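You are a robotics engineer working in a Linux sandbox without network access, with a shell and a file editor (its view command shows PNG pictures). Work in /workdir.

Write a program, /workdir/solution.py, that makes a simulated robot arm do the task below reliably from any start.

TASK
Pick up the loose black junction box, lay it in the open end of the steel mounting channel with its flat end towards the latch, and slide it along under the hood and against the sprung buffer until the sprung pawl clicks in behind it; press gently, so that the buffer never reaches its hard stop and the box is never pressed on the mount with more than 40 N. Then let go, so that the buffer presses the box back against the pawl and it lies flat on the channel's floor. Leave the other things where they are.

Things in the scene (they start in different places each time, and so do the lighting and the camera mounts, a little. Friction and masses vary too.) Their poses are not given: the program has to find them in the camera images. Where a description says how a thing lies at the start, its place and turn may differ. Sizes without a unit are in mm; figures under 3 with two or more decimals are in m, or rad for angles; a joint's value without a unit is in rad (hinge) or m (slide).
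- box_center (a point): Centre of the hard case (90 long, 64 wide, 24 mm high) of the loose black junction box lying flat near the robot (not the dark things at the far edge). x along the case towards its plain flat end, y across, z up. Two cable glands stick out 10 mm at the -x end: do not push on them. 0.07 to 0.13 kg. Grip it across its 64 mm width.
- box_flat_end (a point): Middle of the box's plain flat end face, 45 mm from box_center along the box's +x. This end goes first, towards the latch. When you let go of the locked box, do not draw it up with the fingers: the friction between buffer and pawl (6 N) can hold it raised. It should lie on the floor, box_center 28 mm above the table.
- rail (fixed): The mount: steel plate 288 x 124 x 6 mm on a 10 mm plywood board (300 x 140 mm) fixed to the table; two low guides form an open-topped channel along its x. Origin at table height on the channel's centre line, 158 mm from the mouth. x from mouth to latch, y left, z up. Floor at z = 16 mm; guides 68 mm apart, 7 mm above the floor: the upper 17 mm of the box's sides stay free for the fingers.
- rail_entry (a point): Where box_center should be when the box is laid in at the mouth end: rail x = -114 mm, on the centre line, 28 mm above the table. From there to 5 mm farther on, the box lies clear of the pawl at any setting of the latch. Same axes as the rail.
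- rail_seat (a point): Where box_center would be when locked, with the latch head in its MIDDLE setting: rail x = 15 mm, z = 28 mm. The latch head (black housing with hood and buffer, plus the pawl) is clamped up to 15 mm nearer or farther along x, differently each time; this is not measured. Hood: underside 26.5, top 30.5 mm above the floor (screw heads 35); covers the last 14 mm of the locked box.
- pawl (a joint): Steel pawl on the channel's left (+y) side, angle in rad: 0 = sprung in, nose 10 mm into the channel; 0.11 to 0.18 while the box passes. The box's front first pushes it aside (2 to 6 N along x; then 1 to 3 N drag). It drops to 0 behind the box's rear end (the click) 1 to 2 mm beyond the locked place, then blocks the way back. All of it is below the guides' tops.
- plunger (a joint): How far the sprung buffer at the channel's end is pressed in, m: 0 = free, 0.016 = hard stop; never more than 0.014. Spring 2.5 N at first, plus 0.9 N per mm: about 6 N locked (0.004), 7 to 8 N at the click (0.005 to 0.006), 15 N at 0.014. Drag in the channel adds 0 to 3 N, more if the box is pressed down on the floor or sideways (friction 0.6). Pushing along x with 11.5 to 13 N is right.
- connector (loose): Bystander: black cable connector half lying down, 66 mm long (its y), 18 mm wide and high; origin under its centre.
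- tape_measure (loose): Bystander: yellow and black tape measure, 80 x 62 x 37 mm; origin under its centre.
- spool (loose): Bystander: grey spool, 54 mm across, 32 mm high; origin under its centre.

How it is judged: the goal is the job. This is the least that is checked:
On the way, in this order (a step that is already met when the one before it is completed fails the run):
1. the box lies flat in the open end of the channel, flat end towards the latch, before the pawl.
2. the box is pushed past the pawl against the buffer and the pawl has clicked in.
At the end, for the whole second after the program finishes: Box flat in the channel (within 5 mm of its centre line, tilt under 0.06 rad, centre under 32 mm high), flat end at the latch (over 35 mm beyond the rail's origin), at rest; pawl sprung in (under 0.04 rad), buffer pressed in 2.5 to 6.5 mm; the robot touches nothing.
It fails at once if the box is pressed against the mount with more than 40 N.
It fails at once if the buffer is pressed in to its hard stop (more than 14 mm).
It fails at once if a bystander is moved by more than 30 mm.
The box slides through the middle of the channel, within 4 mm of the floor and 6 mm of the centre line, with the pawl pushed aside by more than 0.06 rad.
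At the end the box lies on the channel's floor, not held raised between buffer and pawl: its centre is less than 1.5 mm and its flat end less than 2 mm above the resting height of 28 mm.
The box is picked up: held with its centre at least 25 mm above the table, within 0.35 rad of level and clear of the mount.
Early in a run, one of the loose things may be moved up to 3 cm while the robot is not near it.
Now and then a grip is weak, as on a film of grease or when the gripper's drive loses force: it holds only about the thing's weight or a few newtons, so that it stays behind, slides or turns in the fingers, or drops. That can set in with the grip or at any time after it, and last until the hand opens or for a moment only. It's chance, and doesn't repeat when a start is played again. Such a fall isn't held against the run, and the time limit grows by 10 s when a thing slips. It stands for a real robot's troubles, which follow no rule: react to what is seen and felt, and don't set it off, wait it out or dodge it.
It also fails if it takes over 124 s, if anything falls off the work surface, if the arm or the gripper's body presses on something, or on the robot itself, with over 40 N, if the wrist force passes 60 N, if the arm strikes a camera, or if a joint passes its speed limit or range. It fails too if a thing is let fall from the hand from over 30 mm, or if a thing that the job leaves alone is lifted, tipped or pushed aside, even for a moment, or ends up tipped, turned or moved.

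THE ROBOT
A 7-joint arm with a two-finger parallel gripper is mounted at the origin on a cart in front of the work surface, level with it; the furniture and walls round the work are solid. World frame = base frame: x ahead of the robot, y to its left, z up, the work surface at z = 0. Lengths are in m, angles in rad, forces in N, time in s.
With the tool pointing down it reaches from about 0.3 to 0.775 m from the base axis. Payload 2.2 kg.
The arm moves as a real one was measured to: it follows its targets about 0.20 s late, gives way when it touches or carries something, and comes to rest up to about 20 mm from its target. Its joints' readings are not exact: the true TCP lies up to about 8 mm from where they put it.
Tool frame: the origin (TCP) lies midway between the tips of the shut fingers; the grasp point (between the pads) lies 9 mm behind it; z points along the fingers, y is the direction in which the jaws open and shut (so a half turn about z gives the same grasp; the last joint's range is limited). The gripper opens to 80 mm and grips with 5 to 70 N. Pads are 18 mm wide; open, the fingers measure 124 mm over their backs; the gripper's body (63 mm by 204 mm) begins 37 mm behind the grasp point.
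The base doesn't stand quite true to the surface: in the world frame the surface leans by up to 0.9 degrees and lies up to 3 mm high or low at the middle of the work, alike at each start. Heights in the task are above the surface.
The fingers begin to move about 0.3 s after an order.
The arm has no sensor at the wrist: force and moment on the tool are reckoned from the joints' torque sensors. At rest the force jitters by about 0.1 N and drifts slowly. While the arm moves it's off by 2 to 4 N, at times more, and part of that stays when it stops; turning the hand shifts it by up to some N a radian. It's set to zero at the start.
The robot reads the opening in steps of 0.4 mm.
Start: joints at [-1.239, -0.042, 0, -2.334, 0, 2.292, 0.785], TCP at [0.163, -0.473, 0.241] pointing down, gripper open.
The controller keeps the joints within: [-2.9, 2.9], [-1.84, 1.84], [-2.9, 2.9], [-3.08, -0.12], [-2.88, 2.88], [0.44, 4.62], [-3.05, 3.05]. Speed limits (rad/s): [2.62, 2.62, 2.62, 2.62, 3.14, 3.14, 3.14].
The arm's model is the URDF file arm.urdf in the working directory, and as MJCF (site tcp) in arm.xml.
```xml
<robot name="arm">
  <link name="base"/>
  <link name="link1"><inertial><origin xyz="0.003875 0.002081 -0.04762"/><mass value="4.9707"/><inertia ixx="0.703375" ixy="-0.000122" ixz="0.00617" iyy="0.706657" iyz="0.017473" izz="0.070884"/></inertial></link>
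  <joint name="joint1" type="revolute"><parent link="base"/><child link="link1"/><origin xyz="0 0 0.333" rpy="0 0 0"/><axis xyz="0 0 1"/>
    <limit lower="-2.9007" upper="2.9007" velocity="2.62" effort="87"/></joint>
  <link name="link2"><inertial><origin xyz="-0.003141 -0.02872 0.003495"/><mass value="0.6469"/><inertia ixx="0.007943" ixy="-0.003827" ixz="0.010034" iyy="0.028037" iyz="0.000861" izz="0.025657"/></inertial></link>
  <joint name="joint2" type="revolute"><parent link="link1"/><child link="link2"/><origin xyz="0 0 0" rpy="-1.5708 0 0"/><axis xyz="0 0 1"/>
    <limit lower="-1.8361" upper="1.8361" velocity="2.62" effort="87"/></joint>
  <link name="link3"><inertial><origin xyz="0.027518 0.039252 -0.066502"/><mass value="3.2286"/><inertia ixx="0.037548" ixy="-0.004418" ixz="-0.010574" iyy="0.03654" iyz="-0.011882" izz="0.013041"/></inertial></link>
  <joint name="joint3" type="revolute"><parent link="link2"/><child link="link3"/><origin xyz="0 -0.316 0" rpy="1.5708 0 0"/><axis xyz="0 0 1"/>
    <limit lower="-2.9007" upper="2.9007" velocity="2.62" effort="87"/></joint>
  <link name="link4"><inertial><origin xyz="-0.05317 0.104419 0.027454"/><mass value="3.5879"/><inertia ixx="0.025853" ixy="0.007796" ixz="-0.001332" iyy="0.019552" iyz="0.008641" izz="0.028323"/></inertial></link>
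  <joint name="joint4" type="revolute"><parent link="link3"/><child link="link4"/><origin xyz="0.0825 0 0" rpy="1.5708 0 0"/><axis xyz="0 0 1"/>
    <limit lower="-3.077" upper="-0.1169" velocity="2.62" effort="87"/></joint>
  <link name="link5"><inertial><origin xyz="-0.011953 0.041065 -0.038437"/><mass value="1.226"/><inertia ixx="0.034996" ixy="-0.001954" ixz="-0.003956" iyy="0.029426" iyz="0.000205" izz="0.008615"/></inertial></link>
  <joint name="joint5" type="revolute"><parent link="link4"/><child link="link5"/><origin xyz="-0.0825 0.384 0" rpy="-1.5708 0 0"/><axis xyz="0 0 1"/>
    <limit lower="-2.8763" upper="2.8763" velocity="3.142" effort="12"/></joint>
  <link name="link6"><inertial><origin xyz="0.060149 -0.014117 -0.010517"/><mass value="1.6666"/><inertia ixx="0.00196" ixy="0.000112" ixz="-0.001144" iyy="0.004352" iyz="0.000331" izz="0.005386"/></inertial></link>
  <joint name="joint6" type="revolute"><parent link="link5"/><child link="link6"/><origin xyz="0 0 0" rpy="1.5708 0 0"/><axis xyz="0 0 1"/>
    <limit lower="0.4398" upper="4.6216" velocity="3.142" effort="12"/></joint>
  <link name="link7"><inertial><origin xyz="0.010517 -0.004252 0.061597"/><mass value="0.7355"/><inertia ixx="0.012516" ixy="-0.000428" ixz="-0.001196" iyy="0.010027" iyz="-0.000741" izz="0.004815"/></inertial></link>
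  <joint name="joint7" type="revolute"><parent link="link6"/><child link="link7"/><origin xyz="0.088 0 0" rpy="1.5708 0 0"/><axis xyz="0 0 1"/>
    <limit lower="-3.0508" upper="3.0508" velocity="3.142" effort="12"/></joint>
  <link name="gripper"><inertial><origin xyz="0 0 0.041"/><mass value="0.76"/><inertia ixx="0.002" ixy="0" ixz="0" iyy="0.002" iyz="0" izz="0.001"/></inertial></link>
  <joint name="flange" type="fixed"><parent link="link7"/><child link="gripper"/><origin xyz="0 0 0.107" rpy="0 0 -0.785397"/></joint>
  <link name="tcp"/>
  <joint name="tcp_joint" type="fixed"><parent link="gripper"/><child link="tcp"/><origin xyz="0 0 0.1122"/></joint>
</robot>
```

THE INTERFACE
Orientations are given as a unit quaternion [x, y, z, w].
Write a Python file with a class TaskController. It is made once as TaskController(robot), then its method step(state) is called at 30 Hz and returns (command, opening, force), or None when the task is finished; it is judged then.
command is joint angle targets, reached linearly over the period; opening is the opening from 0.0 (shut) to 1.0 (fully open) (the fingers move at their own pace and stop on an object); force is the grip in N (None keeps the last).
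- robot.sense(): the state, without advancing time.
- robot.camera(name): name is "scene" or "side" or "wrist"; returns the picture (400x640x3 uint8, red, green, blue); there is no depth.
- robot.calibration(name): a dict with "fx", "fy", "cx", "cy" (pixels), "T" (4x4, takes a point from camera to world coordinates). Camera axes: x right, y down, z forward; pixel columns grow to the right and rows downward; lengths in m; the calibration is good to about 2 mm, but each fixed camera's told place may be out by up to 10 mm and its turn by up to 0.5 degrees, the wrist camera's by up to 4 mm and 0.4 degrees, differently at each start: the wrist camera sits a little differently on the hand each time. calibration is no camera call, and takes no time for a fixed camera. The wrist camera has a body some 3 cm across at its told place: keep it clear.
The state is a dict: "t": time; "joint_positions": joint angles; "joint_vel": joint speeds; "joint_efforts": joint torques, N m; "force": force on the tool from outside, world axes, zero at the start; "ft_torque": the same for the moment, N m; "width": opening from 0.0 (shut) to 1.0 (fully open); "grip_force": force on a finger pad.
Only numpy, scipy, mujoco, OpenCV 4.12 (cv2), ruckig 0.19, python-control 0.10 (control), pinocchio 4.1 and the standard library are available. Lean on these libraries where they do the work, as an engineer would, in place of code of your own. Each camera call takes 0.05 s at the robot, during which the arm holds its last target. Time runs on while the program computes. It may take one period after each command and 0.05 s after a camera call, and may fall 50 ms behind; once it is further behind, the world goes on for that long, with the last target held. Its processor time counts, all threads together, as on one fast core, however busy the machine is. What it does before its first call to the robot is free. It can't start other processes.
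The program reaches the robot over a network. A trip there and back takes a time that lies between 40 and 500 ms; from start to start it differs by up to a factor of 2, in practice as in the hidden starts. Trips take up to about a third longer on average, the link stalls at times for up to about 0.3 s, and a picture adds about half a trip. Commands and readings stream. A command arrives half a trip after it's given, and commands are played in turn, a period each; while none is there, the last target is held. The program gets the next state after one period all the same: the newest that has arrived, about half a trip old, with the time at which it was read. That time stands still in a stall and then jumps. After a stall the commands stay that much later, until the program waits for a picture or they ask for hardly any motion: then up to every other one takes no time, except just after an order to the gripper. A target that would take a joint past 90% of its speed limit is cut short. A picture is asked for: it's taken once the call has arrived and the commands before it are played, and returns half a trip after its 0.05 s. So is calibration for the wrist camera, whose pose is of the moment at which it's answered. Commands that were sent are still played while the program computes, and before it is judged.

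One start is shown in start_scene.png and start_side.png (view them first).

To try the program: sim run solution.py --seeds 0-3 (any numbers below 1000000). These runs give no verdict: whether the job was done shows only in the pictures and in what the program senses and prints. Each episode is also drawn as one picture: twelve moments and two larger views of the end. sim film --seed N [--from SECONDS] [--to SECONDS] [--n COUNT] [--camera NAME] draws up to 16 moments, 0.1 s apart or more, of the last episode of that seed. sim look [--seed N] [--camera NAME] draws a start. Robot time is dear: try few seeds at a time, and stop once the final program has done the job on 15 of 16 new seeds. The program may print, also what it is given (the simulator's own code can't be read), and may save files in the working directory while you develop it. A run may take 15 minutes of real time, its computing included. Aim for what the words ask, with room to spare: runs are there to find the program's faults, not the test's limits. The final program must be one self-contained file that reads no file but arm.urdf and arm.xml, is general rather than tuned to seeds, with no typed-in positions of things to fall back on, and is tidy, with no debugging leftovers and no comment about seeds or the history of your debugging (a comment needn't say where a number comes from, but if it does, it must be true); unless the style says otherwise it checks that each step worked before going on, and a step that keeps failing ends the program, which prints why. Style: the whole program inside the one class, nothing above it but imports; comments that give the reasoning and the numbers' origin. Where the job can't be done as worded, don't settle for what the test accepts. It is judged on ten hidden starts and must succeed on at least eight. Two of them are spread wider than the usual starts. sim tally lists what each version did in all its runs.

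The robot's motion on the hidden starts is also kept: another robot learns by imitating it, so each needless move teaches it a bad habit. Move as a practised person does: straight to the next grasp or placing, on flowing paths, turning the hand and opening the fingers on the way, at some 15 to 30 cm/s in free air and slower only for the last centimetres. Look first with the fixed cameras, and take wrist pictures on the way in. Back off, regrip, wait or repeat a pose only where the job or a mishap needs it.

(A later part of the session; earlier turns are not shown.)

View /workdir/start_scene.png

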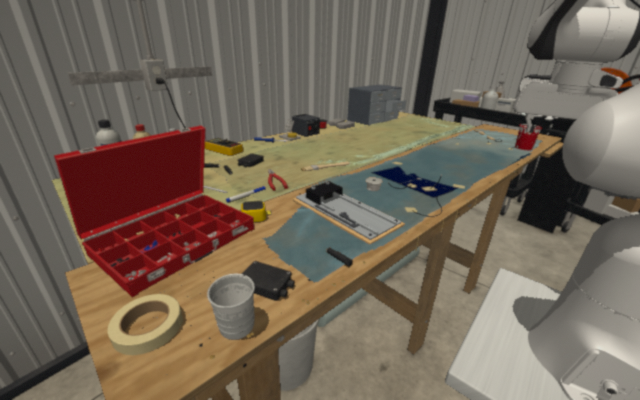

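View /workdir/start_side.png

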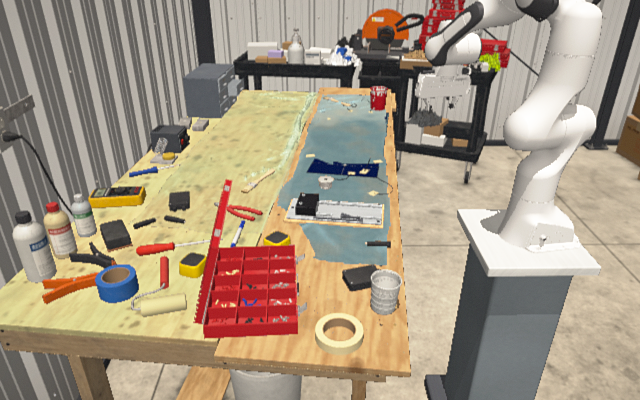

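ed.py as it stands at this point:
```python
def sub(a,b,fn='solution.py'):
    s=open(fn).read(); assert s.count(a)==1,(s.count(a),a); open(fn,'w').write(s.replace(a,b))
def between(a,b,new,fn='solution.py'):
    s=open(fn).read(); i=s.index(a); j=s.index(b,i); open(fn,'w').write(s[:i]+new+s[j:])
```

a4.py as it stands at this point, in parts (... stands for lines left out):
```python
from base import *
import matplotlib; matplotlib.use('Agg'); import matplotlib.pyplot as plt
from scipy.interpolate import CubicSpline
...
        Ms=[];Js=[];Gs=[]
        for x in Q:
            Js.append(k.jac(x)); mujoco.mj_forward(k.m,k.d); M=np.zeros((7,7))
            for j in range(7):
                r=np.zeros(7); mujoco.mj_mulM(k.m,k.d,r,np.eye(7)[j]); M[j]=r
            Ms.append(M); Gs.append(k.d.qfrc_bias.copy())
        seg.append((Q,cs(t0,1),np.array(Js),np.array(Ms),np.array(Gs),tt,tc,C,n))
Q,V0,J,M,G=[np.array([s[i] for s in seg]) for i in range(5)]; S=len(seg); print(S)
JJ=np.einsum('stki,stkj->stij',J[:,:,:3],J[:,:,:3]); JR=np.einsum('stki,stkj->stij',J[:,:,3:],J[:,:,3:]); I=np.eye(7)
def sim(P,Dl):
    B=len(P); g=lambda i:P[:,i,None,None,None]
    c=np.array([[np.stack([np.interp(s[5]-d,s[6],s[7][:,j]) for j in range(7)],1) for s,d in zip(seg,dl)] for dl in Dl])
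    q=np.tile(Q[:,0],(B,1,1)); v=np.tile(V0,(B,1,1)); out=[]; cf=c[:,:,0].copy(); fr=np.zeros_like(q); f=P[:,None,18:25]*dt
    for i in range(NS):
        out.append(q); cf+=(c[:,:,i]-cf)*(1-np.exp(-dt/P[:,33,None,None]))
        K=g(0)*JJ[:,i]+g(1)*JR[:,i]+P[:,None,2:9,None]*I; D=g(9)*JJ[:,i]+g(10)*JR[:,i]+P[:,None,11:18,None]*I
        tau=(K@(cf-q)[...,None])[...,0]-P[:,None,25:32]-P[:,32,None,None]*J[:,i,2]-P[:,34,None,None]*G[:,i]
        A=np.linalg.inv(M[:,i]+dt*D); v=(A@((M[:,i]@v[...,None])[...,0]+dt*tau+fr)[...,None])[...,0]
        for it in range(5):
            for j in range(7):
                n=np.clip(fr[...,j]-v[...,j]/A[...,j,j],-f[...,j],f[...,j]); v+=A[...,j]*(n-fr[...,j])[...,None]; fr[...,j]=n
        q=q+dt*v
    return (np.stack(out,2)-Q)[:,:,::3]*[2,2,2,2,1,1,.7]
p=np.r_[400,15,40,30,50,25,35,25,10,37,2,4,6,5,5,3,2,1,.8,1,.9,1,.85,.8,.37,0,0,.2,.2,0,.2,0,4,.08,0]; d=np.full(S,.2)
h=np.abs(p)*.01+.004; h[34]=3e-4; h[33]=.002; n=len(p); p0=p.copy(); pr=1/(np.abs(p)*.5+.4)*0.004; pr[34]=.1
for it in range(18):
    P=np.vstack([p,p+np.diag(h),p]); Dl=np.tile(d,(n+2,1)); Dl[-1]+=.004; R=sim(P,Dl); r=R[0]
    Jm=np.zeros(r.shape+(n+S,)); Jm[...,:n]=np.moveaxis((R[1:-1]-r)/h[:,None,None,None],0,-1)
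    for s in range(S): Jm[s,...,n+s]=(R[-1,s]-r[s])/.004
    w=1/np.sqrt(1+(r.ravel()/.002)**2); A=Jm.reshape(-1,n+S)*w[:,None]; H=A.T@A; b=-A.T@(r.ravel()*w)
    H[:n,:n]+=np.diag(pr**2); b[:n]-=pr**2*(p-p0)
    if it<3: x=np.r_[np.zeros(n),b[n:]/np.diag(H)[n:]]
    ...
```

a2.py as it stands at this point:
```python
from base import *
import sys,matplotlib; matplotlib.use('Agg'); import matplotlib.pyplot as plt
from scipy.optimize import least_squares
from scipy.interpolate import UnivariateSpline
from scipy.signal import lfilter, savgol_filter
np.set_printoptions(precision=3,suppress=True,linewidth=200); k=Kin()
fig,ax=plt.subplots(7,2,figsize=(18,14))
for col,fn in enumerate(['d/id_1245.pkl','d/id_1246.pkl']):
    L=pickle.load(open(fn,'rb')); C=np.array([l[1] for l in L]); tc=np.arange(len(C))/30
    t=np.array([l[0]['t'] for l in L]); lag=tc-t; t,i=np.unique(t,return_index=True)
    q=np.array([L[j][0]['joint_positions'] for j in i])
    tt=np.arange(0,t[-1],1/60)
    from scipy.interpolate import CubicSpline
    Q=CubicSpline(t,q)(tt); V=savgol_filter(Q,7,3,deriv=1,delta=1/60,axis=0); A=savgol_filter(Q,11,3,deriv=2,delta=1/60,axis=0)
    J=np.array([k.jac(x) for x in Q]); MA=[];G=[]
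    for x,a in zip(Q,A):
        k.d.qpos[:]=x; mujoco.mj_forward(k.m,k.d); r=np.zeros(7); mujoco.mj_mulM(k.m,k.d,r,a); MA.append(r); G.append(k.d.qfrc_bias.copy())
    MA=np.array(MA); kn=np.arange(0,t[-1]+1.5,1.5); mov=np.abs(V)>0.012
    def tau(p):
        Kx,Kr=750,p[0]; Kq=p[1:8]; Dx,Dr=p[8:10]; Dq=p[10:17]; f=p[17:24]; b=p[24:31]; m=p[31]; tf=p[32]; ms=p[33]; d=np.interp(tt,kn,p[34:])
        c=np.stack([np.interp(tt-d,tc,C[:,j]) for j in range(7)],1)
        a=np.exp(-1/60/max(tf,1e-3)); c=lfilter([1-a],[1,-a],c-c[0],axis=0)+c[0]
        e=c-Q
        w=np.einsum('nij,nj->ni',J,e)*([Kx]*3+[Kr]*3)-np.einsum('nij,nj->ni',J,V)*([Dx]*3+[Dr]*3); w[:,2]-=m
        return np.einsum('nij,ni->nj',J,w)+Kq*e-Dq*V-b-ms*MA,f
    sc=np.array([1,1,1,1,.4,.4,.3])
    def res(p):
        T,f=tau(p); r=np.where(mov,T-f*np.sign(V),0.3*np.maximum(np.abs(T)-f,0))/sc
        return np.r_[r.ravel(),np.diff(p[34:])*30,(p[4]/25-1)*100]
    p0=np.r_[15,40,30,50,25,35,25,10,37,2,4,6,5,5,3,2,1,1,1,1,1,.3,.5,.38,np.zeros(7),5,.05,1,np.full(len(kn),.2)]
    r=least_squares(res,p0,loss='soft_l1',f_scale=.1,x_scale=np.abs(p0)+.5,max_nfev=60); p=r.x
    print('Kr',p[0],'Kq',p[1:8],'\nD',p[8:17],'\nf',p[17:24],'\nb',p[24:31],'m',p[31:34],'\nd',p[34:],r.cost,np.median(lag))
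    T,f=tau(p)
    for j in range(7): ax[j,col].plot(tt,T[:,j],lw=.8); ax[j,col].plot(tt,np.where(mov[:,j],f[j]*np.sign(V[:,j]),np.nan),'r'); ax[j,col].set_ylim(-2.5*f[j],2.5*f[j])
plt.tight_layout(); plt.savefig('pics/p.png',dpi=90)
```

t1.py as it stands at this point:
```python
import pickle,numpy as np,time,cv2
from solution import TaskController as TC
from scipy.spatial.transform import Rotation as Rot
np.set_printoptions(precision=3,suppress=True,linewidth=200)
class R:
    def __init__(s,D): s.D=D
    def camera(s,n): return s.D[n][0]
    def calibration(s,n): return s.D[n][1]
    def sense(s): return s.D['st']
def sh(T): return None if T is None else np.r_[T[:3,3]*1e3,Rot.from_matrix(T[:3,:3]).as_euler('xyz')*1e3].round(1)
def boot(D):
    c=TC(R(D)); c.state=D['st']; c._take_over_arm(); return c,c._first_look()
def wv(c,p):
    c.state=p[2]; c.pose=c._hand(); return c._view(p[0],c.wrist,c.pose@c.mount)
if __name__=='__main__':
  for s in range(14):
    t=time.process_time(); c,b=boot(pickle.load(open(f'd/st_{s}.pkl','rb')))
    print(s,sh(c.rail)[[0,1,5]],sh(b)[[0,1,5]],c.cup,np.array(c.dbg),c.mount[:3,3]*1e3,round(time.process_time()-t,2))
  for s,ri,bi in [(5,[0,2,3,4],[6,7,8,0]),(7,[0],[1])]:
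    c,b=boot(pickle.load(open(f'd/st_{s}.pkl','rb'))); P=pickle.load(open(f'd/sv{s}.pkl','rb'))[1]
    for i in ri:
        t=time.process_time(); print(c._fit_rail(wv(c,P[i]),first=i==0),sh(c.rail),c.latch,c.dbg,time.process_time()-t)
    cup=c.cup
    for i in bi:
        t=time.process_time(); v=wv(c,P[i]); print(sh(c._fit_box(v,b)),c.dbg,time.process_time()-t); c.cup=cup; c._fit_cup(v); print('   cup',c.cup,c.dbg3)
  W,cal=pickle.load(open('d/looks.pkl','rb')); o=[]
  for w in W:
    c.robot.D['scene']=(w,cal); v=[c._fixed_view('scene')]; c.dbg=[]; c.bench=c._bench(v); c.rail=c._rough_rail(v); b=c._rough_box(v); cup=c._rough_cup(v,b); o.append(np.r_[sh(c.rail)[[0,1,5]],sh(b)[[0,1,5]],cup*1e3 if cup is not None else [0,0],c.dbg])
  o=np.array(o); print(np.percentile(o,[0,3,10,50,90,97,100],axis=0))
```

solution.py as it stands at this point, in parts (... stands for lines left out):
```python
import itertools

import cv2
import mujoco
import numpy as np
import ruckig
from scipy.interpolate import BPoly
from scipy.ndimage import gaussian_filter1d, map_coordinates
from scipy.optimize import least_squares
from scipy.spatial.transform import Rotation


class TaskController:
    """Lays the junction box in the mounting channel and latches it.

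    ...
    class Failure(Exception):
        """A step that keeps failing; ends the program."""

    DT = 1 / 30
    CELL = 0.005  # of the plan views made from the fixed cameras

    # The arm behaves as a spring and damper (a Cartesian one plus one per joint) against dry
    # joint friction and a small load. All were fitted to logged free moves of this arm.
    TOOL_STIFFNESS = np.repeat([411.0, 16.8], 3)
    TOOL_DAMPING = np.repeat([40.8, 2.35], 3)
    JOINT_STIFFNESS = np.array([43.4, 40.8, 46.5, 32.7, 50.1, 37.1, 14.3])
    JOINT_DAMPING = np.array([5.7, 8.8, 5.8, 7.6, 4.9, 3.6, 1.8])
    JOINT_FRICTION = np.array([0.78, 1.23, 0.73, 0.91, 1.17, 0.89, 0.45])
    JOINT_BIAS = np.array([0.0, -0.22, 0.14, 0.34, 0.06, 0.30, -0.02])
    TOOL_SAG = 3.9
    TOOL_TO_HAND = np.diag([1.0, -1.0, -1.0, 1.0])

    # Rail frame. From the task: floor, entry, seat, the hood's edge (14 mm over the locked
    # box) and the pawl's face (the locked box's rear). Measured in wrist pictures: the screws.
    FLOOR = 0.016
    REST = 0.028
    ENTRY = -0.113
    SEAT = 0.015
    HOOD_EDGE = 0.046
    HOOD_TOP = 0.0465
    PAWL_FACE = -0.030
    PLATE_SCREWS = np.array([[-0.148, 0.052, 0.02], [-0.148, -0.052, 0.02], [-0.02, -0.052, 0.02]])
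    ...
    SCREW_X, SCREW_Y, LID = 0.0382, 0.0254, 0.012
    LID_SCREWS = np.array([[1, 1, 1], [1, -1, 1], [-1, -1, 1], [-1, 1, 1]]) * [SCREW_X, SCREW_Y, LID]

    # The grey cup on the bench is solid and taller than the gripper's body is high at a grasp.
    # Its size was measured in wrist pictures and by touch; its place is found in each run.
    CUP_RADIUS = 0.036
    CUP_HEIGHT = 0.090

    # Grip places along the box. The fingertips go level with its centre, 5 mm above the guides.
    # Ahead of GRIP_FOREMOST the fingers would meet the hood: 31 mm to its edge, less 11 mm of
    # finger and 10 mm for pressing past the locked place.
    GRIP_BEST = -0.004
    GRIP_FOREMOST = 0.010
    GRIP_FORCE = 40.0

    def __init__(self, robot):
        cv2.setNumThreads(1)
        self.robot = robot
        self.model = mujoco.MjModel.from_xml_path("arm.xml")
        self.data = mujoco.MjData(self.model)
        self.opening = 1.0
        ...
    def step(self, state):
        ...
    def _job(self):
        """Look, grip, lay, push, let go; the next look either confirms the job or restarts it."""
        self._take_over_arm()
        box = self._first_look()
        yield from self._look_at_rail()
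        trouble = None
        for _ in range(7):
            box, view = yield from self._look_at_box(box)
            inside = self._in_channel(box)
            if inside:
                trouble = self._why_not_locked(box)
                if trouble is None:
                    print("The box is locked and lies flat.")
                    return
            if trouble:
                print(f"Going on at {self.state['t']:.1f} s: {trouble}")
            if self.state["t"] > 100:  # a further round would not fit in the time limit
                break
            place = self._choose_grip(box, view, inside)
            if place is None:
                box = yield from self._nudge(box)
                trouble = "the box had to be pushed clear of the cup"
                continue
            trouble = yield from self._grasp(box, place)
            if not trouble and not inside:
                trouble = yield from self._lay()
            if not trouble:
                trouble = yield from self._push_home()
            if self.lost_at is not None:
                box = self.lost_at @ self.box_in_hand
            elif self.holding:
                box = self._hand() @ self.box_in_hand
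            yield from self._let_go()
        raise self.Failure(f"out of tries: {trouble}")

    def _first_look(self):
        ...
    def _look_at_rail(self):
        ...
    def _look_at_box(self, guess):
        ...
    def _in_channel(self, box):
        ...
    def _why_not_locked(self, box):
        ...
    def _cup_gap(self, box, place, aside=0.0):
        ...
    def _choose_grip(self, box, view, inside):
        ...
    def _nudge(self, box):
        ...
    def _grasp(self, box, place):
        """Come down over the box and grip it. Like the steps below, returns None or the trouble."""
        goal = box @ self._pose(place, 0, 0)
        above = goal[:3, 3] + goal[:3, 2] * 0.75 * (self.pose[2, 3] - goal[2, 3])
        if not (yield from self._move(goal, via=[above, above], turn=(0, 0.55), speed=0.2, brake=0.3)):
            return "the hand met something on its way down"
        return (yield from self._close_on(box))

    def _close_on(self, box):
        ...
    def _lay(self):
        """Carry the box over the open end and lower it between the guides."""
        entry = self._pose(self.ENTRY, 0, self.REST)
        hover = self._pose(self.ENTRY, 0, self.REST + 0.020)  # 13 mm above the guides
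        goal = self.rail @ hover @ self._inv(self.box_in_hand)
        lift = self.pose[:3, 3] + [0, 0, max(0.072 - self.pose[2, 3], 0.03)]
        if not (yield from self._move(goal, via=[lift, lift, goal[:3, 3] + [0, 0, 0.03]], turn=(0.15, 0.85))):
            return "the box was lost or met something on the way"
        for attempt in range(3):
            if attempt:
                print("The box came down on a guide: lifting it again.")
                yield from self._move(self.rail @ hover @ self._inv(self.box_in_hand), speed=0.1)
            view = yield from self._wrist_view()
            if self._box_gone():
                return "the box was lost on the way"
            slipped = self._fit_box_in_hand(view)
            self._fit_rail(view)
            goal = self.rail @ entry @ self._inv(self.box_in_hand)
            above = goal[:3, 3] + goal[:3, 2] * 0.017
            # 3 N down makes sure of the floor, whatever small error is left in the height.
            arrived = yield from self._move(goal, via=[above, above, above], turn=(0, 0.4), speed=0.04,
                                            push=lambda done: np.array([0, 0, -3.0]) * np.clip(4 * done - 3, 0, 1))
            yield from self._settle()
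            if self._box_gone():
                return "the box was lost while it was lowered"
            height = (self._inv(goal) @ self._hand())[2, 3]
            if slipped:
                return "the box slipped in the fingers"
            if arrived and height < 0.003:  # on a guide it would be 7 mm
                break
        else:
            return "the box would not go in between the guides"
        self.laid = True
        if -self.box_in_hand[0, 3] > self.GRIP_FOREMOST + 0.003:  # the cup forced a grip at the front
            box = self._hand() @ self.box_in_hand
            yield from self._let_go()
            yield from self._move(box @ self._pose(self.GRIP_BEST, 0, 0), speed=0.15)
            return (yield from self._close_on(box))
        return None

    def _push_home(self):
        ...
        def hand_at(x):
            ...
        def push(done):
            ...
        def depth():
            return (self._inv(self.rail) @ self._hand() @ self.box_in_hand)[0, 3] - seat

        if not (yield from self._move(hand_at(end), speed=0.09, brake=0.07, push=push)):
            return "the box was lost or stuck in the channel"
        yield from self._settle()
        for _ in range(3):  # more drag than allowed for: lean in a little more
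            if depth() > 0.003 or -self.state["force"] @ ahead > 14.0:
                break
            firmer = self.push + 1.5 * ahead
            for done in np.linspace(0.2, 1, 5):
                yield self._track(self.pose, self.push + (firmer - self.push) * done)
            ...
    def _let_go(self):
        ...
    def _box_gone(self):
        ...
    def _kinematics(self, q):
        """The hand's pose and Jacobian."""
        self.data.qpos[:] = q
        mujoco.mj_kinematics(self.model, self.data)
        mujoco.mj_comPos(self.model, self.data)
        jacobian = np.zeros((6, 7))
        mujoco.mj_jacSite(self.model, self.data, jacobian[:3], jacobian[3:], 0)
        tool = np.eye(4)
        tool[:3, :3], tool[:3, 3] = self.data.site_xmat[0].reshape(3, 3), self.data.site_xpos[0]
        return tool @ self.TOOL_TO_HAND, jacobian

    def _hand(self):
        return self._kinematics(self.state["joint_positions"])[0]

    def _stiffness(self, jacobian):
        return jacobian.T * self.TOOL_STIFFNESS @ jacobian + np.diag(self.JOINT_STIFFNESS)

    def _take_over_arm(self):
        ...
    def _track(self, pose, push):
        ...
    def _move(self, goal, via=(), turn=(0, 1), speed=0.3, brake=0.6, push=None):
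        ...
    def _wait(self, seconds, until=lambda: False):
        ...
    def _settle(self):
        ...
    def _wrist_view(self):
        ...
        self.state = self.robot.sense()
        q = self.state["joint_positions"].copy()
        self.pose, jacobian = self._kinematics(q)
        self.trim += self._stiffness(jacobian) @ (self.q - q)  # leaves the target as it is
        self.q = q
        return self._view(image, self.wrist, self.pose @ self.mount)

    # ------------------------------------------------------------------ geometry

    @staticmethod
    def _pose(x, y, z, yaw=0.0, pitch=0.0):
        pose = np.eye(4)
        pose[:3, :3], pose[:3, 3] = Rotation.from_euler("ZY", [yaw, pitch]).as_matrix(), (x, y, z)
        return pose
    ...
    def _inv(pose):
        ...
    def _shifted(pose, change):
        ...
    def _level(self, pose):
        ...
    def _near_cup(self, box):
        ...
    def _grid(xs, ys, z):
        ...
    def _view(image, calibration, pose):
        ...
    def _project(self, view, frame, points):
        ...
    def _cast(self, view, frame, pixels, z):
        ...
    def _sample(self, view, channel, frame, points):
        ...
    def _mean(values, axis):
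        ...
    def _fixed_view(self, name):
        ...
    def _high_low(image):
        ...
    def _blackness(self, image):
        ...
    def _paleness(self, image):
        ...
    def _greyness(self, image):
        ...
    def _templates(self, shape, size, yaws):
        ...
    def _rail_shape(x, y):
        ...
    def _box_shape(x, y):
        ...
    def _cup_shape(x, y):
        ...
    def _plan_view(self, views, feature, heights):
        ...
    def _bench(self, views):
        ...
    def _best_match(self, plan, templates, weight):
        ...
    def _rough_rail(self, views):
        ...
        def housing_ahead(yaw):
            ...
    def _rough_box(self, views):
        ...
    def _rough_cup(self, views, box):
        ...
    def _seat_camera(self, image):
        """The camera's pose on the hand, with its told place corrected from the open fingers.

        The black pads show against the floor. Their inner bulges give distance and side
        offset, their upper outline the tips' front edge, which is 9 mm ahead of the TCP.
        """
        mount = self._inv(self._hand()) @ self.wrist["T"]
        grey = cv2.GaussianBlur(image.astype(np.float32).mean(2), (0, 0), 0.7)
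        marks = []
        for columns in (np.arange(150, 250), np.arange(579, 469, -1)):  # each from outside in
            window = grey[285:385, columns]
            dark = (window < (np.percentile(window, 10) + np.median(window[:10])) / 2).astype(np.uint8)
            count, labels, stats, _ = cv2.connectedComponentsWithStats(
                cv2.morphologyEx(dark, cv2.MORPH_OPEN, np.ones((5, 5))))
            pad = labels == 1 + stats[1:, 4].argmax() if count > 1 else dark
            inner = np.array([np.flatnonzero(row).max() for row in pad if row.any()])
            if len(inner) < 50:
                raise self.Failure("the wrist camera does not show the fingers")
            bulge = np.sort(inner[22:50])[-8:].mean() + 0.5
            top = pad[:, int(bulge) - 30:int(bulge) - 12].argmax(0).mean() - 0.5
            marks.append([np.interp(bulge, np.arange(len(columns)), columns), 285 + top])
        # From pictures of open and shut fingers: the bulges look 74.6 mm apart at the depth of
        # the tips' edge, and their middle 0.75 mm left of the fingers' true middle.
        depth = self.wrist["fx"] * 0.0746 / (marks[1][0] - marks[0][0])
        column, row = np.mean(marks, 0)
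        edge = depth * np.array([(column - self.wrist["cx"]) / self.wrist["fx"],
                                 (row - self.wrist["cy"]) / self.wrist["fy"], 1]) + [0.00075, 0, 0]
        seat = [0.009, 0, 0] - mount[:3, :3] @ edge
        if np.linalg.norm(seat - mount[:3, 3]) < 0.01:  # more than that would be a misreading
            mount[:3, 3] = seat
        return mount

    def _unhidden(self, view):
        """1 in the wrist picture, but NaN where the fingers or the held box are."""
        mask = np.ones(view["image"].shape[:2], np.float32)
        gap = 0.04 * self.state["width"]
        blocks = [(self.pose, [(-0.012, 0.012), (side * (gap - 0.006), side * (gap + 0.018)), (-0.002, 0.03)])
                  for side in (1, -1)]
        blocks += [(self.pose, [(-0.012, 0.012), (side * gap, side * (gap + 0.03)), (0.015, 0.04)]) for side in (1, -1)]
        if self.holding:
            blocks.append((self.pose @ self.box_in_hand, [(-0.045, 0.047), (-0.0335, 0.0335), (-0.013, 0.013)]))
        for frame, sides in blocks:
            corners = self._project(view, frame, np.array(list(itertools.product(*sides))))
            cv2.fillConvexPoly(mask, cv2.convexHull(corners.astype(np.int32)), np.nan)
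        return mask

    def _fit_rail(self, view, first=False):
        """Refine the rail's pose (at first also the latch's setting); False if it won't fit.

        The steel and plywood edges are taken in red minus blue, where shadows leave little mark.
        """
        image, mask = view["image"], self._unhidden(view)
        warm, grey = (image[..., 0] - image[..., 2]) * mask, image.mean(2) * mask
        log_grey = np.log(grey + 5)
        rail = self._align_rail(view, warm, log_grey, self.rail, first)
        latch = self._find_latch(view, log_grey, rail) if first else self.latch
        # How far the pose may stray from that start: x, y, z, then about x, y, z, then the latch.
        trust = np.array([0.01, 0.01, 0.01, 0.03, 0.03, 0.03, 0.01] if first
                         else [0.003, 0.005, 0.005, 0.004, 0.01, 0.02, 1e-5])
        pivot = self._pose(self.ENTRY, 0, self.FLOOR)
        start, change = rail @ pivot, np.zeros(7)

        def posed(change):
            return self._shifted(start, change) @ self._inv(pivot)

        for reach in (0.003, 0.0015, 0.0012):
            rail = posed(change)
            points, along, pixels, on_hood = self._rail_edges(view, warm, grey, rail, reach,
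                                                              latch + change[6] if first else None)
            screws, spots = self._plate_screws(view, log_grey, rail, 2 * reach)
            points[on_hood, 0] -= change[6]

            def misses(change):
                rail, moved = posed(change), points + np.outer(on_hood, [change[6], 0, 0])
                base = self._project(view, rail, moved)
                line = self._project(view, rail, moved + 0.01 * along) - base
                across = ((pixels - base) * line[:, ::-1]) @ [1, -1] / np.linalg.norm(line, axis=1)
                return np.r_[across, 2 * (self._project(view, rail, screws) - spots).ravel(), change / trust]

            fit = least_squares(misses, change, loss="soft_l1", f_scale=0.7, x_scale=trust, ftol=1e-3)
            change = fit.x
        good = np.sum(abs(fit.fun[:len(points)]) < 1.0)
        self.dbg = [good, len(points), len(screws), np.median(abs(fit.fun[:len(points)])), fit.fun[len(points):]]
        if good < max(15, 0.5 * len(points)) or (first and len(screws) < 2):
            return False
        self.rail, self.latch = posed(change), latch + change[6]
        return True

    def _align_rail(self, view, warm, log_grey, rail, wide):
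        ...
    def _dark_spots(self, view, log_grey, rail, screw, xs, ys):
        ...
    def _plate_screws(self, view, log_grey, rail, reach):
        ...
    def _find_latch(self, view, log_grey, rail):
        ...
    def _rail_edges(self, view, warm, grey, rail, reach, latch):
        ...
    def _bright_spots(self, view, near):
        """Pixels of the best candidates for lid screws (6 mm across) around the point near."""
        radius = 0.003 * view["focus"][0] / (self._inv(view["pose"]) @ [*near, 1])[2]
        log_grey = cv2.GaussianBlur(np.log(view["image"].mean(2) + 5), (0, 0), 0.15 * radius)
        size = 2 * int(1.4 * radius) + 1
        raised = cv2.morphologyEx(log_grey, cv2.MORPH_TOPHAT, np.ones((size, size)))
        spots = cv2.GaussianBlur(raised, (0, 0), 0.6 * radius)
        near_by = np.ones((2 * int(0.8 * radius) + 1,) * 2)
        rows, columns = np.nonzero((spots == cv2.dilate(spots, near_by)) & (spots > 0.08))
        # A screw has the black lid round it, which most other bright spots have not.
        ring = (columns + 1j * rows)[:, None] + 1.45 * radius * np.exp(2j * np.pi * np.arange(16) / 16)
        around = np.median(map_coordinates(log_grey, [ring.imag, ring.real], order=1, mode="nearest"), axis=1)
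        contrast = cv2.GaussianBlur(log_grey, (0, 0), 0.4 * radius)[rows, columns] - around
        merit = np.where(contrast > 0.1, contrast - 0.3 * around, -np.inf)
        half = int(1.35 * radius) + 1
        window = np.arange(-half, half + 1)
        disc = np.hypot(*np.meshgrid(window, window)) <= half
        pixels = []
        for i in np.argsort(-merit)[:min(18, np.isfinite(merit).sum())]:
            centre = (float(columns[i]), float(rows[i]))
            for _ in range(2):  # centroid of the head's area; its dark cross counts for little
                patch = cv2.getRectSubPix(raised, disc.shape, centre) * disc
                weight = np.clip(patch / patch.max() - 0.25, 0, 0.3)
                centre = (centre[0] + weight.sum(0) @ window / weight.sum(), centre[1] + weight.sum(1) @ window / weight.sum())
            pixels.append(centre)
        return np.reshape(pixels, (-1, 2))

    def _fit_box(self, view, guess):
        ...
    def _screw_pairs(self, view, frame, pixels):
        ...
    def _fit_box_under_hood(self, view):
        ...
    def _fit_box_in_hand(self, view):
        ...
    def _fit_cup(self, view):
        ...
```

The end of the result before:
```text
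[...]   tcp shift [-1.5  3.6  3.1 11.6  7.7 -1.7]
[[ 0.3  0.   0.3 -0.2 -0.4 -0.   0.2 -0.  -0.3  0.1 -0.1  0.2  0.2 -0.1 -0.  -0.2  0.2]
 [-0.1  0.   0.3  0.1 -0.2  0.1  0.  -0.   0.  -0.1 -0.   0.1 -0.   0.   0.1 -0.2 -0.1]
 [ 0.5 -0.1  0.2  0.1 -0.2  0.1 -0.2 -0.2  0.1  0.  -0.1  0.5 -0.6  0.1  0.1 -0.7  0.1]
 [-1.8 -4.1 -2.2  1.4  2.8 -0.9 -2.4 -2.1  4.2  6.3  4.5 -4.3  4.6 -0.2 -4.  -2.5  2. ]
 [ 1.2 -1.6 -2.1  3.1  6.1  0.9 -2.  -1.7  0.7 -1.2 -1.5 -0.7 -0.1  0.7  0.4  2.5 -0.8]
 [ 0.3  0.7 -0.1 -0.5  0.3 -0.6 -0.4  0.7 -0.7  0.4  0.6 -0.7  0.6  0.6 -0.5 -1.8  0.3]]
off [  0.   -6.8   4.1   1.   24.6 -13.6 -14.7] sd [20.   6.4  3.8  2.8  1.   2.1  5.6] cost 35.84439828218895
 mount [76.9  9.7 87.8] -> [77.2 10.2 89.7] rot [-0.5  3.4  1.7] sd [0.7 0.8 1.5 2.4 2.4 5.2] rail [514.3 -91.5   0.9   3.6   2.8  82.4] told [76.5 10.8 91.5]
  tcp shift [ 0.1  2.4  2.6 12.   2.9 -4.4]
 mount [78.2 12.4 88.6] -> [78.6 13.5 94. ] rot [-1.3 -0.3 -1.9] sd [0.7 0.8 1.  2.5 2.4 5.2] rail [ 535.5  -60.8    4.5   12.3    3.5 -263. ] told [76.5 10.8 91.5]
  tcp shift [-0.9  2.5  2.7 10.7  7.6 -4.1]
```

```bash
cd /workdir; python - <<'E'
s=open('a4.py').read()
i=s.index('Q,V0,J,M,G=')
new='''
import sys
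for n,fn in enumerate(sys.argv[1:]):
    L=pickle.load(open(fn,'rb'))['log']
    C=np.array([l[1] for l in L]); q=np.array([l[0]['joint_positions'] for l in L]);t=np.array([l[0]['t'] for l in L]); tc=np.arange(len(C))/30
    tu,iu=np.unique(t,return_index=True); cs=CubicSpline(tu,q[iu]); Vs=pickle.load(open(fn,'rb'))['views']
    I0=[int(np.argmax(t>=V['state']['t'])) for V in Vs]
    for i,i1 in zip(I0[:-2],I0[1:]):
        t0=t[i]+0.1; tt=t0+np.arange(NS)*dt
        if (i1-i)/30>1.3: continue
        Q=cs(np.minimum(tt,t[i1])); m=(tt<t[i1-1]-.02)|(tt>t[i1]-.1)
        Ms=[];Js=[];Gs=[]
        for x in Q:
            Js.append(k.jac(x)); mujoco.mj_forward(k.m,k.d); M=np.zeros((7,7))
            for j in range(7):
                r=np.zeros(7); mujoco.mj_mulM(k.m,k.d,r,np.eye(7)[j]); M[j]=r
            Ms.append(M); Gs.append(k.d.qfrc_bias.copy())
        seg.append((Q,np.zeros(7),np.array(Js),np.array(Ms),np.array(Gs),tt,t[i]+np.arange(-1,i1-i)/30,C[i-1:i1],m,np.array([l[5] for l in L[i-1:i1]])))
W=np.array([s[8] if len(s)>9 else np.ones(NS) for s in seg])[:,::3,None]
'''
s=s[:i]+new+s[i:]
s=s.replace("*[2,2,2,2,1,1,.7]","*[2,2,2,2,1,1,.7]*W")
s=s.replace("d=np.full(S,.2)","d=np.full(S,.24); p=np.r_[411.3,16.8,43.4,40.8,46.5,32.7,50.1,37.1,14.3,40.8,2.35,5.7,8.8,5.8,7.6,4.9,3.6,1.8,.78,1.23,.73,.91,1.17,.89,.45,0,-.1,.14,.26,.06,.29,-.02,3.9,.031,.004,1,0,0]")
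s=s.replace("A=np.linalg.inv(M[:,i]+dt*D); v=(A@((M[:,i]@v","Mi=M[:,i]*g(35); f=P[:,None,18:25]*dt*(1+P[:,36,None,None]*np.exp(-abs(v)/.03)+P[:,37,None,None]*np.exp(-abs(v)/.15)); A=np.linalg.inv(Mi+dt*D); v=(A@((Mi@v")
s=s.replace("for it in range(18)","for it in range(24)").replace("if it<3","if it<5")
i=s.index('fig,ax=')
s=s[:i]+'''
fig,ax=plt.subplots(6,7,figsize=(21,13))
for a,n_ in zip(ax,range(36,42)):
    s=seg[n_]
    for j in range(7): a[j].plot(s[5],s[0][:,j],'k'); a[j].plot(s[5][::3],s[0][::3,j]+r[n_,:,j]/[2,2,2,2,1,1,.7][j],'r'); a[j].plot(s[6][1:]+d[n_]+.03,s[9][1:,j],'g'); a[j].plot(s[6]+d[n_],s[7][:,j],'b',lw=.5)
plt.tight_layout(); plt.savefig('pics/p.png',dpi=85)
'''
open('a6.py','w').write(s)
E
OMP_NUM_THREADS=1 python a6.py d/cal1.pkl d/cal2.pkl | sed -n '1p;6p;25,$p'
```

View /workdir/pics/p.png

```text
59
4 0.0002913858565621579 [2.332 2.193 2.002 6.278 1.975 5.262 2.294]
23 0.0002976100674176973 [2.293 2.136 1.825 5.902 1.688 4.588 2.21 ]
K [490.396  21.975  55.012  45.734  58.285  42.639  63.481  46.346  19.014] 
D [44.985  2.99   7.27  10.966  7.483  8.959  7.353  4.936  2.528] 
f [0.875 1.305 0.817 1.01  1.298 0.964 0.53 ] 
b [-0.038  0.026  0.146  0.086  0.084  0.265 -0.026] [ 6.002  0.031 -0.013  1.191  0.053  0.098] 
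 [0.241 0.217 0.245 0.255 0.25  0.229 0.23  0.218 0.257 0.232 0.228 0.244 0.237 0.233 0.27  0.234 0.248 0.257 0.197 0.189 0.224 0.214 0.216 0.193 0.206 0.397 0.205 0.321 0.189 0.225 0.199 0.187 0.19
 0.19  0.196 0.431 0.33  0.35  0.339 0.335 0.322 0.334 0.336 0.364 0.355 0.35  0.342 0.393 0.325 0.371 0.377 0.313 0.322 0.366 0.33  0.345 0.348 0.397 0.342]
```

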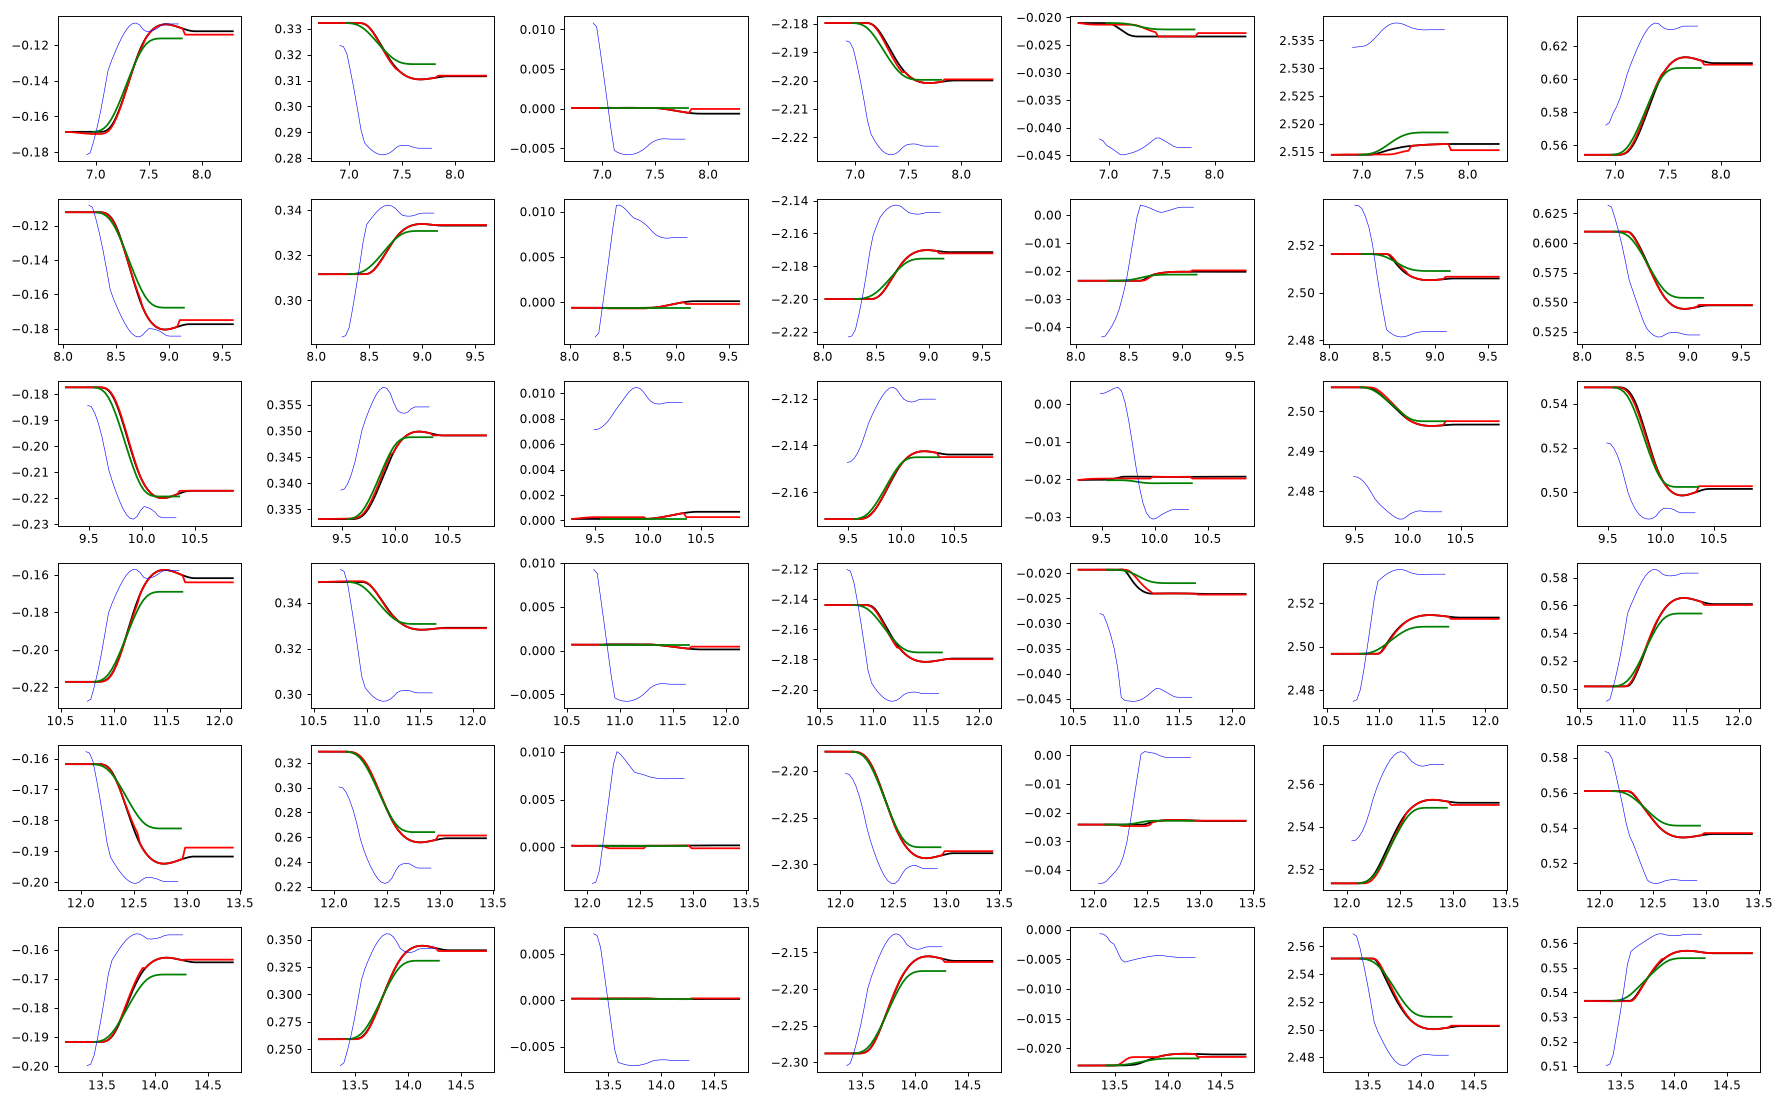

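```bash
cd /workdir; sed -e 's/pr\[34\]=.1/pr[34]=.1; pr[36:38]=100/' -e 's/if (i1-i)\/30>1.3: continue/if (i1-i)\/30>1.15: continue/' a6.py > a7.py; OMP_NUM_THREADS=1 python a7.py d/cal1.pkl d/cal2.pkl | sed -n '25,29p'
```

```text
23 0.00035689277990507903 [2.302 1.762 1.981 2.077 0.992 1.157 2.104]
K [390.095  17.152  42.927  36.53   44.506  33.138  49.464  37.477  14.962] 
D [35.64   2.321  5.318  7.932  5.3    6.757  4.638  3.298  1.81 ] 
f [0.758 1.161 0.71  0.887 1.155 0.875 0.464] 
b [-0.038  0.047  0.104  0.092  0.066  0.23  -0.02 ] [ 4.489  0.035 -0.005  0.937  0.     0.   ]
```

```bash
cd /workdir; python - <<'E'
from ed import *
between('    TOOL_STIFFNESS =','    TOOL_TO_HAND','''    TOOL_STIFFNESS = np.repeat([416.0, 18.3], 3)
    TOOL_DAMPING = np.repeat([38.0, 2.5], 3)
    JOINT_STIFFNESS = np.array([45.8, 39.0, 47.5, 35.4, 52.8, 40.0, 16.0])
    JOINT_DAMPING = np.array([5.7, 8.5, 5.7, 7.2, 4.9, 3.5, 1.9])
    JOINT_FRICTION = np.array([0.81, 1.24, 0.76, 0.95, 1.23, 0.93, 0.50])
    JOINT_BIAS = np.array([-0.04, 0.25, 0.11, -0.02, 0.07, 0.25, -0.02])
    TOOL_SAG = 4.8
    # True joint angles less their readings, fitted to wrist pictures of the rail from many poses.
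    JOINT_OFFSETS = np.array([0.0, -0.0068, 0.0041, 0.0010, 0.0246, -0.0136, -0.0147])
''')
between('    def _hand(self):','    # ------------------------------------------------------------------ geometry','''    def _joints(self):
        return self.state["joint_positions"] + self.JOINT_OFFSETS

    def _hand(self):
        return self._kinematics(self._joints())[0]

    def _solve(self, pose, q):
        """Joint angles for pose, by Newton steps from q. Joint 3 stays put and fixes the elbow."""
        for _ in range(2):
            now, jacobian = self._kinematics(q)
            turn = cv2.Rodrigues(pose[:3, :3] @ now[:3, :3].T)[0].ravel()
            q = q + np.linalg.solve(np.vstack([jacobian, np.eye(7)[2]]), np.r_[pose[:3, 3] - now[:3, 3], turn, 0])
        return q

    def _stiffness(self, jacobian):
        return jacobian.T * self.TOOL_STIFFNESS @ jacobian + np.diag(self.JOINT_STIFFNESS)

    def _aim(self, q, rub, push, velocity=np.zeros(7), acceleration=np.zeros(7)):
        """Set the targets that keep the arm at q, pressing with the force push.

        The link is too slow for feedback on the path, so the targets lead q by the torque the
        arm will need, divided by its stiffness. rub is the share of each joint's friction.
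        """
        self.pose, jacobian = self._kinematics(q)
        inertial = np.zeros(7)
        mujoco.mj_forward(self.model, self.data)
        mujoco.mj_mulM(self.model, self.data, inertial, acceleration)
        weight = self.TOOL_SAG + (1.0 if self.holding else 0.0)
        wrench = self.TOOL_DAMPING * (jacobian @ velocity) + np.r_[push + [0, 0, weight], 0, 0, 0]
        torque = (inertial + jacobian.T @ wrench + self.JOINT_DAMPING * velocity
                  + self.JOINT_FRICTION * rub + self.JOINT_BIAS)
        self.command = q - self.JOINT_OFFSETS + np.linalg.solve(self._stiffness(jacobian), torque)
        self.q, self.rub, self.push = q, rub, push

    def _start_from_reading(self):
        """Plan on from where the arm really rests; friction takes up its gap to the targets."""
        q = self._joints()
        gap = self._stiffness(self._kinematics(q)[1]) @ (self.q - q)
        self._aim(q, np.clip(self.rub + gap / self.JOINT_FRICTION, -1, 1), self.push)

    def _plan(self, goal, via, turn, speed, brake):
        """Joint angles and share of the way done, per period, along a Bezier curve to goal."""
        start = self.pose
        curve = BPoly(np.array([start[:3, 3], *via, goal[:3, 3]])[:, None], [0, 1])
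        spin = Rotation.from_matrix(goal[:3, :3] @ start[:3, :3].T).as_rotvec()
        if self.q[6] - spin[2] > 2.9:  # the last joint has to go the other way round
            spin *= 1 - 2 * np.pi / np.linalg.norm(spin)
        u = np.linspace(0, 1, 400)
        steps = np.linalg.norm(np.diff(curve(u), axis=0), axis=1) + 1e-9
        share = np.clip((np.r_[0, steps.cumsum()] / steps.sum() - turn[0]) / (turn[1] - turn[0]), 0, 1)
        turned = share * share * (3 - 2 * share)
        # A radian counts as 0.2 m of way, which keeps the wrist under 1.5 rad/s.
        way = np.r_[0, np.hypot(steps, 0.2 * np.linalg.norm(spin) * np.diff(turned)).cumsum()]

        wish, timing = ruckig.InputParameter(1), ruckig.Trajectory(1)
        wish.current_position, wish.target_position = [0.0], [way[-1]]
        wish.max_velocity, wish.max_jerk = [speed], [7 * speed]
        wish.max_acceleration, wish.min_acceleration = [0.6], [-brake]
        ruckig.Ruckig(1).calculate(wish, timing)
        times = np.arange(-2, timing.duration / self.DT + 2) * self.DT  # two periods to take up friction
        gone = np.array([timing.at_time(np.clip(t, 0, timing.duration))[0][0] for t in times])

        poses = np.tile(np.eye(4), (len(gone), 1, 1))
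        poses[:, :3, 3] = curve(np.interp(gone, way, u))
        poses[:, :3, :3] = Rotation.from_rotvec(np.outer(np.interp(gone, way, turned), spin)).as_matrix() @ start[:3, :3]
        path = np.array(list(itertools.accumulate(poses, lambda q, pose: self._solve(pose, q), initial=self.q))[1:])
        limits = self.model.jnt_range + [0.05, -0.05]
        if np.any(path < limits[:, 0]) or np.any(path > limits[:, 1]) or abs(np.diff(path, axis=0)).max() > 2.2 * self.DT:
            raise self.Failure("the way leaves the arm's reach")
        return path, gone / way[-1]

    def _friction_along(self, path):
        """Each joint's direction of travel, known in advance: made up for late, friction would
        hold the arm back and then let it overshoot. Stretches under 0.7 mrad are not worth it."""
        rubs = np.tile(self.rub, (len(path), 1))
        for joint, steps in enumerate(np.diff(path, axis=0).T):
            moving = np.flatnonzero(abs(steps) > 1e-5)
            for stretch in np.split(moving, np.flatnonzero(np.diff(np.sign(steps[moving]))) + 1):
                if abs(steps[stretch].sum()) > 0.0007:
                    rubs[max(stretch[0], 1):, joint] = np.sign(steps[stretch[0]])
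        return uniform_filter1d(rubs, 3, axis=0, mode="nearest")

    def _move(self, goal, via=(), turn=(0, 1), speed=0.3, brake=0.6, push=None):
        """Flow to goal on a curve drawn towards the via points.

        The hand turns within the given share of the way. push(share done) is the force to
        press with; by default any such force fades out. Brakes along the curve and returns
        False if the box is lost or the hand meets something.
        """
        path, shares = self._plan(goal, via, turn, speed, brake)
        velocities = np.gradient(path, self.DT, axis=0)
        accelerations = uniform_filter1d(np.gradient(velocities, self.DT, axis=0), 3, axis=0, mode="constant")
        accelerations[-1] = 0
        playback = make_interp_spline(np.arange(len(path)),
                                      np.stack([path, velocities, accelerations, self._friction_along(path)], 1), k=1)
        pressing, period, pace = self.push, 0, 1
        while pace > 0 and period <= len(path) - 1:
            q, velocity, acceleration, rub = playback(period)
            done = shares[int(period)]
            self._aim(q, rub, push(done) if push else pressing * max(1 - period / 6, 0),
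                      velocity * pace, acceleration * pace ** 2)
            yield
            # The force reading is off by up to 6 N or so; 13 N unasked for is a real contact.
            unasked = np.linalg.norm(self.state["force"]) - max(np.linalg.norm(self.push), np.linalg.norm(pressing))
            if pace < 1 or self._box_gone() or unasked > 13:
                pace -= 1 / (2 + round(30 * speed))
            period += pace
        self._aim(self.q, self.rub, self.push)
        return pace == 1

    def _wait(self, seconds, until=lambda: False):
        for _ in range(round(seconds / self.DT)):
            if until():
                return
            yield

    def _settle(self):
        """Wait for a reading of the arm at rest, taken after the last target has arrived."""
        fresh = self.state["t"] + self.trip + 0.1
        yield from self._wait(1.5, until=lambda: self.state["t"] > fresh
                              and np.abs(self.state["joint_vel"]).max() < 0.015)

    def _wrist_view(self):
        """A picture, taken once the lagging arm has come to rest."""
        yield from self._wait(0.13)
        image = self.robot.camera("wrist")
        self.state = self.robot.sense()
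        self._start_from_reading()
        return self._view(image, self.wrist, self.pose @ self.mount)

''')
sub('        self._take_over_arm()\n','        self._aim(self._joints(), np.zeros(7), np.zeros(3))\n')
sub('yield self._track(self.pose, self.push + (firmer - self.push) * done)','yield self._aim(self.q, self.rub, self.push + (firmer - self.push) * done)')
sub('import BPoly','import BPoly, make_interp_spline')
sub('map_coordinates\n','map_coordinates, uniform_filter1d\n')
sub('mount = self._inv(self._hand()) @ self.wrist["T"]','mount = self._inv(self._kinematics(self.state["joint_positions"])[0]) @ self.wrist["T"]')
sub("their upper outline the tips' front edge, which is 9 mm ahead of the TCP.","their upper outline the pads' front edge. That edge is 9 mm ahead of the TCP\n        and, as touching the plate showed, 5 mm above where the fingertips meet things.")
sub('seat = [0.009, 0, 0] -','seat = [0.009, 0, 0.005] -')
sub('[0.003, 0.005, 0.005, 0.004, 0.01, 0.02, 1e-5]','[0.003, 0.005, 0.005, 0.0007, 0.003, 0.02, 1e-5]')
sub('goal = box @ self._pose(place, 0, 0)','goal = box @ self._pose(place, 0, self.GRIP_HEIGHT)')
sub('self._pose(self.GRIP_BEST, 0, 0), speed','self._pose(self.GRIP_BEST, 0, self.GRIP_HEIGHT), speed')
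sub("The fingertips go level with its centre, 5 mm above the guides.","The fingertips go 1 mm below its centre, 4 mm above the guides.")
sub("    GRIP_FORCE = 40.0\n","    GRIP_HEIGHT = -0.001\n    GRIP_FORCE = 40.0\n")
sub('(-0.002, 0.03)','(0.003, 0.035)'); sub('(0.015, 0.04)','(0.02, 0.045)')
sub('c._take_over_arm()','c._aim(c._joints(),np.zeros(7),np.zeros(3))','t1.py')
E
cat > osim.py <<'E'
from t1 import *
import mujoco
np.set_printoptions(precision=1)
def run(seed,var):
    rg=np.random.default_rng(seed); c=TC(None); k=TC(None); f=c.JOINT_FRICTION*(1+var*rg.normal(size=7)); b=c.JOINT_BIAS+var*rg.normal(size=7)
    q=np.array([-1.239,-.042,0,-2.334,0,2.292,.785]); v=np.zeros(7); fr=np.zeros(7); dt=1/240
    def st(): return dict(joint_positions=q-c.JOINT_OFFSETS,force=np.zeros(3),width=1)
    c.state=st(); c._aim(q.copy(),np.zeros(7),np.zeros(3)); cf=c.command+c.JOINT_OFFSETS; prev=cf.copy()
    def job():
        P=c._pose
        for g,kw in [(P(.56,-.15,.22,-.2),{}),(P(.5,.15,.127,.3),{}),(P(.515,.16,.011,.35),dict(via=[[.515,.16,.09]]*2,turn=(0,.55),speed=.2,brake=.3)),
            (P(.47,-.12,.047,-.2),dict(via=[[.515,.16,.072]]*2+[[.47,-.12,.077]],turn=(.15,.85))),(P(.471,-.118,.027,-.195),dict(via=[[.471,-.118,.044]]*3,turn=(0,.4),speed=.04)),
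            (P(.471,-.118,.047,-.195),dict(speed=.1)),(P(.471,-.119,.027,-.195),dict(via=[[.471,-.119,.044]]*3,turn=(0,.4),speed=.04)),(P(.6,-.145,.027,-.195),dict(speed=.09,brake=.07)),(P(.53,-.13,.15,-.195),{}),(P(.53,-.10,.15,-.195),{})]:
            n=0
            for _ in c._move(g,**kw): n+=1; yield
            yield from c._wait(.4); E.append(sh(c._inv(g)@c._hand())); N.append(n/30); c._start_from_reading()
    E=[];N=[]
    for _ in job():
        cm=c.command+c.JOINT_OFFSETS; J=k._kinematics(q)[1]; mujoco.mj_forward(k.model,k.data); M=np.zeros((7,7))
        for j in range(7): mujoco.mj_mulM(k.model,k.data,M[j],np.eye(7)[j])
        K=c._stiffness(J); D=J.T*c.TOOL_DAMPING@J+np.diag(c.JOINT_DAMPING); A=np.linalg.inv(M+dt*D)
        for i in range(8):
            cf=cf+(prev+(cm-prev)*(i+1)/8-cf)*(1-np.exp(-dt/.035)); v=A@(M@v+dt*(K@(cf-q)-b-c.TOOL_SAG*J[2])+fr)
            for it in range(4):
                for j in range(7):
                    n=min(max(fr[j]-v[j]/A[j,j],-f[j]*dt),f[j]*dt); v=v+A[j]*(n-fr[j]); fr[j]=n
            q=q+dt*v
        prev=cm; c.state=st()
    return np.c_[E,N]
print(run(0,0)); print(np.sqrt(np.mean([run(s,.08)**2 for s in range(6)],0)))
E
OMP_NUM_THREADS=1 python osim.py
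```

```text
[[ 0.1  0.  -0.1  0.   0.1  0.   2.8]
 [ 0.   0.1 -0.   0.  -0.   0.   2.1]
 [ 0.  -0.  -0.1  0.  -0.   0.2  1.6]
 [ 0.  -0.2 -0.1  0.   0.  -0.1  2.1]
 [ 0.   0.1 -0.   0.   0.   0.   1.5]
 [-0.   0.1  0.1  0.  -0.   0.1  1.1]
 [ 0.  -0.  -0.   0.   0.  -0.   1.5]
 [ 0.  -0.  -0.   0.   0.  -0.   2.7]
 [-0.1  0.   0.1  0.  -0.1 -0.   1.5]
 [-0.   0.2  0.   0.  -0.   0.1  0.9]]
[[0.5 0.2 0.5 0.1 1.2 2.4 2.8]
 [0.3 0.2 0.5 0.  0.9 2.4 2.1]
 [0.3 0.2 0.6 0.  0.9 2.3 1.6]
 [0.3 0.3 0.6 0.1 0.9 2.1 2.1]
 [0.2 0.2 0.5 0.  0.9 1.8 1.5]
 [0.4 0.1 0.4 0.1 1.4 2.3 1.1]
 [0.2 0.2 0.5 0.1 0.9 1.8 1.5]
 [0.3 0.2 0.5 0.  1.3 2.4 2.7]
 [0.5 0.2 0.4 0.1 1.5 1.4 1.5]
 [0.5 0.1 0.4 0.1 1.  2.3 0.9]]
```

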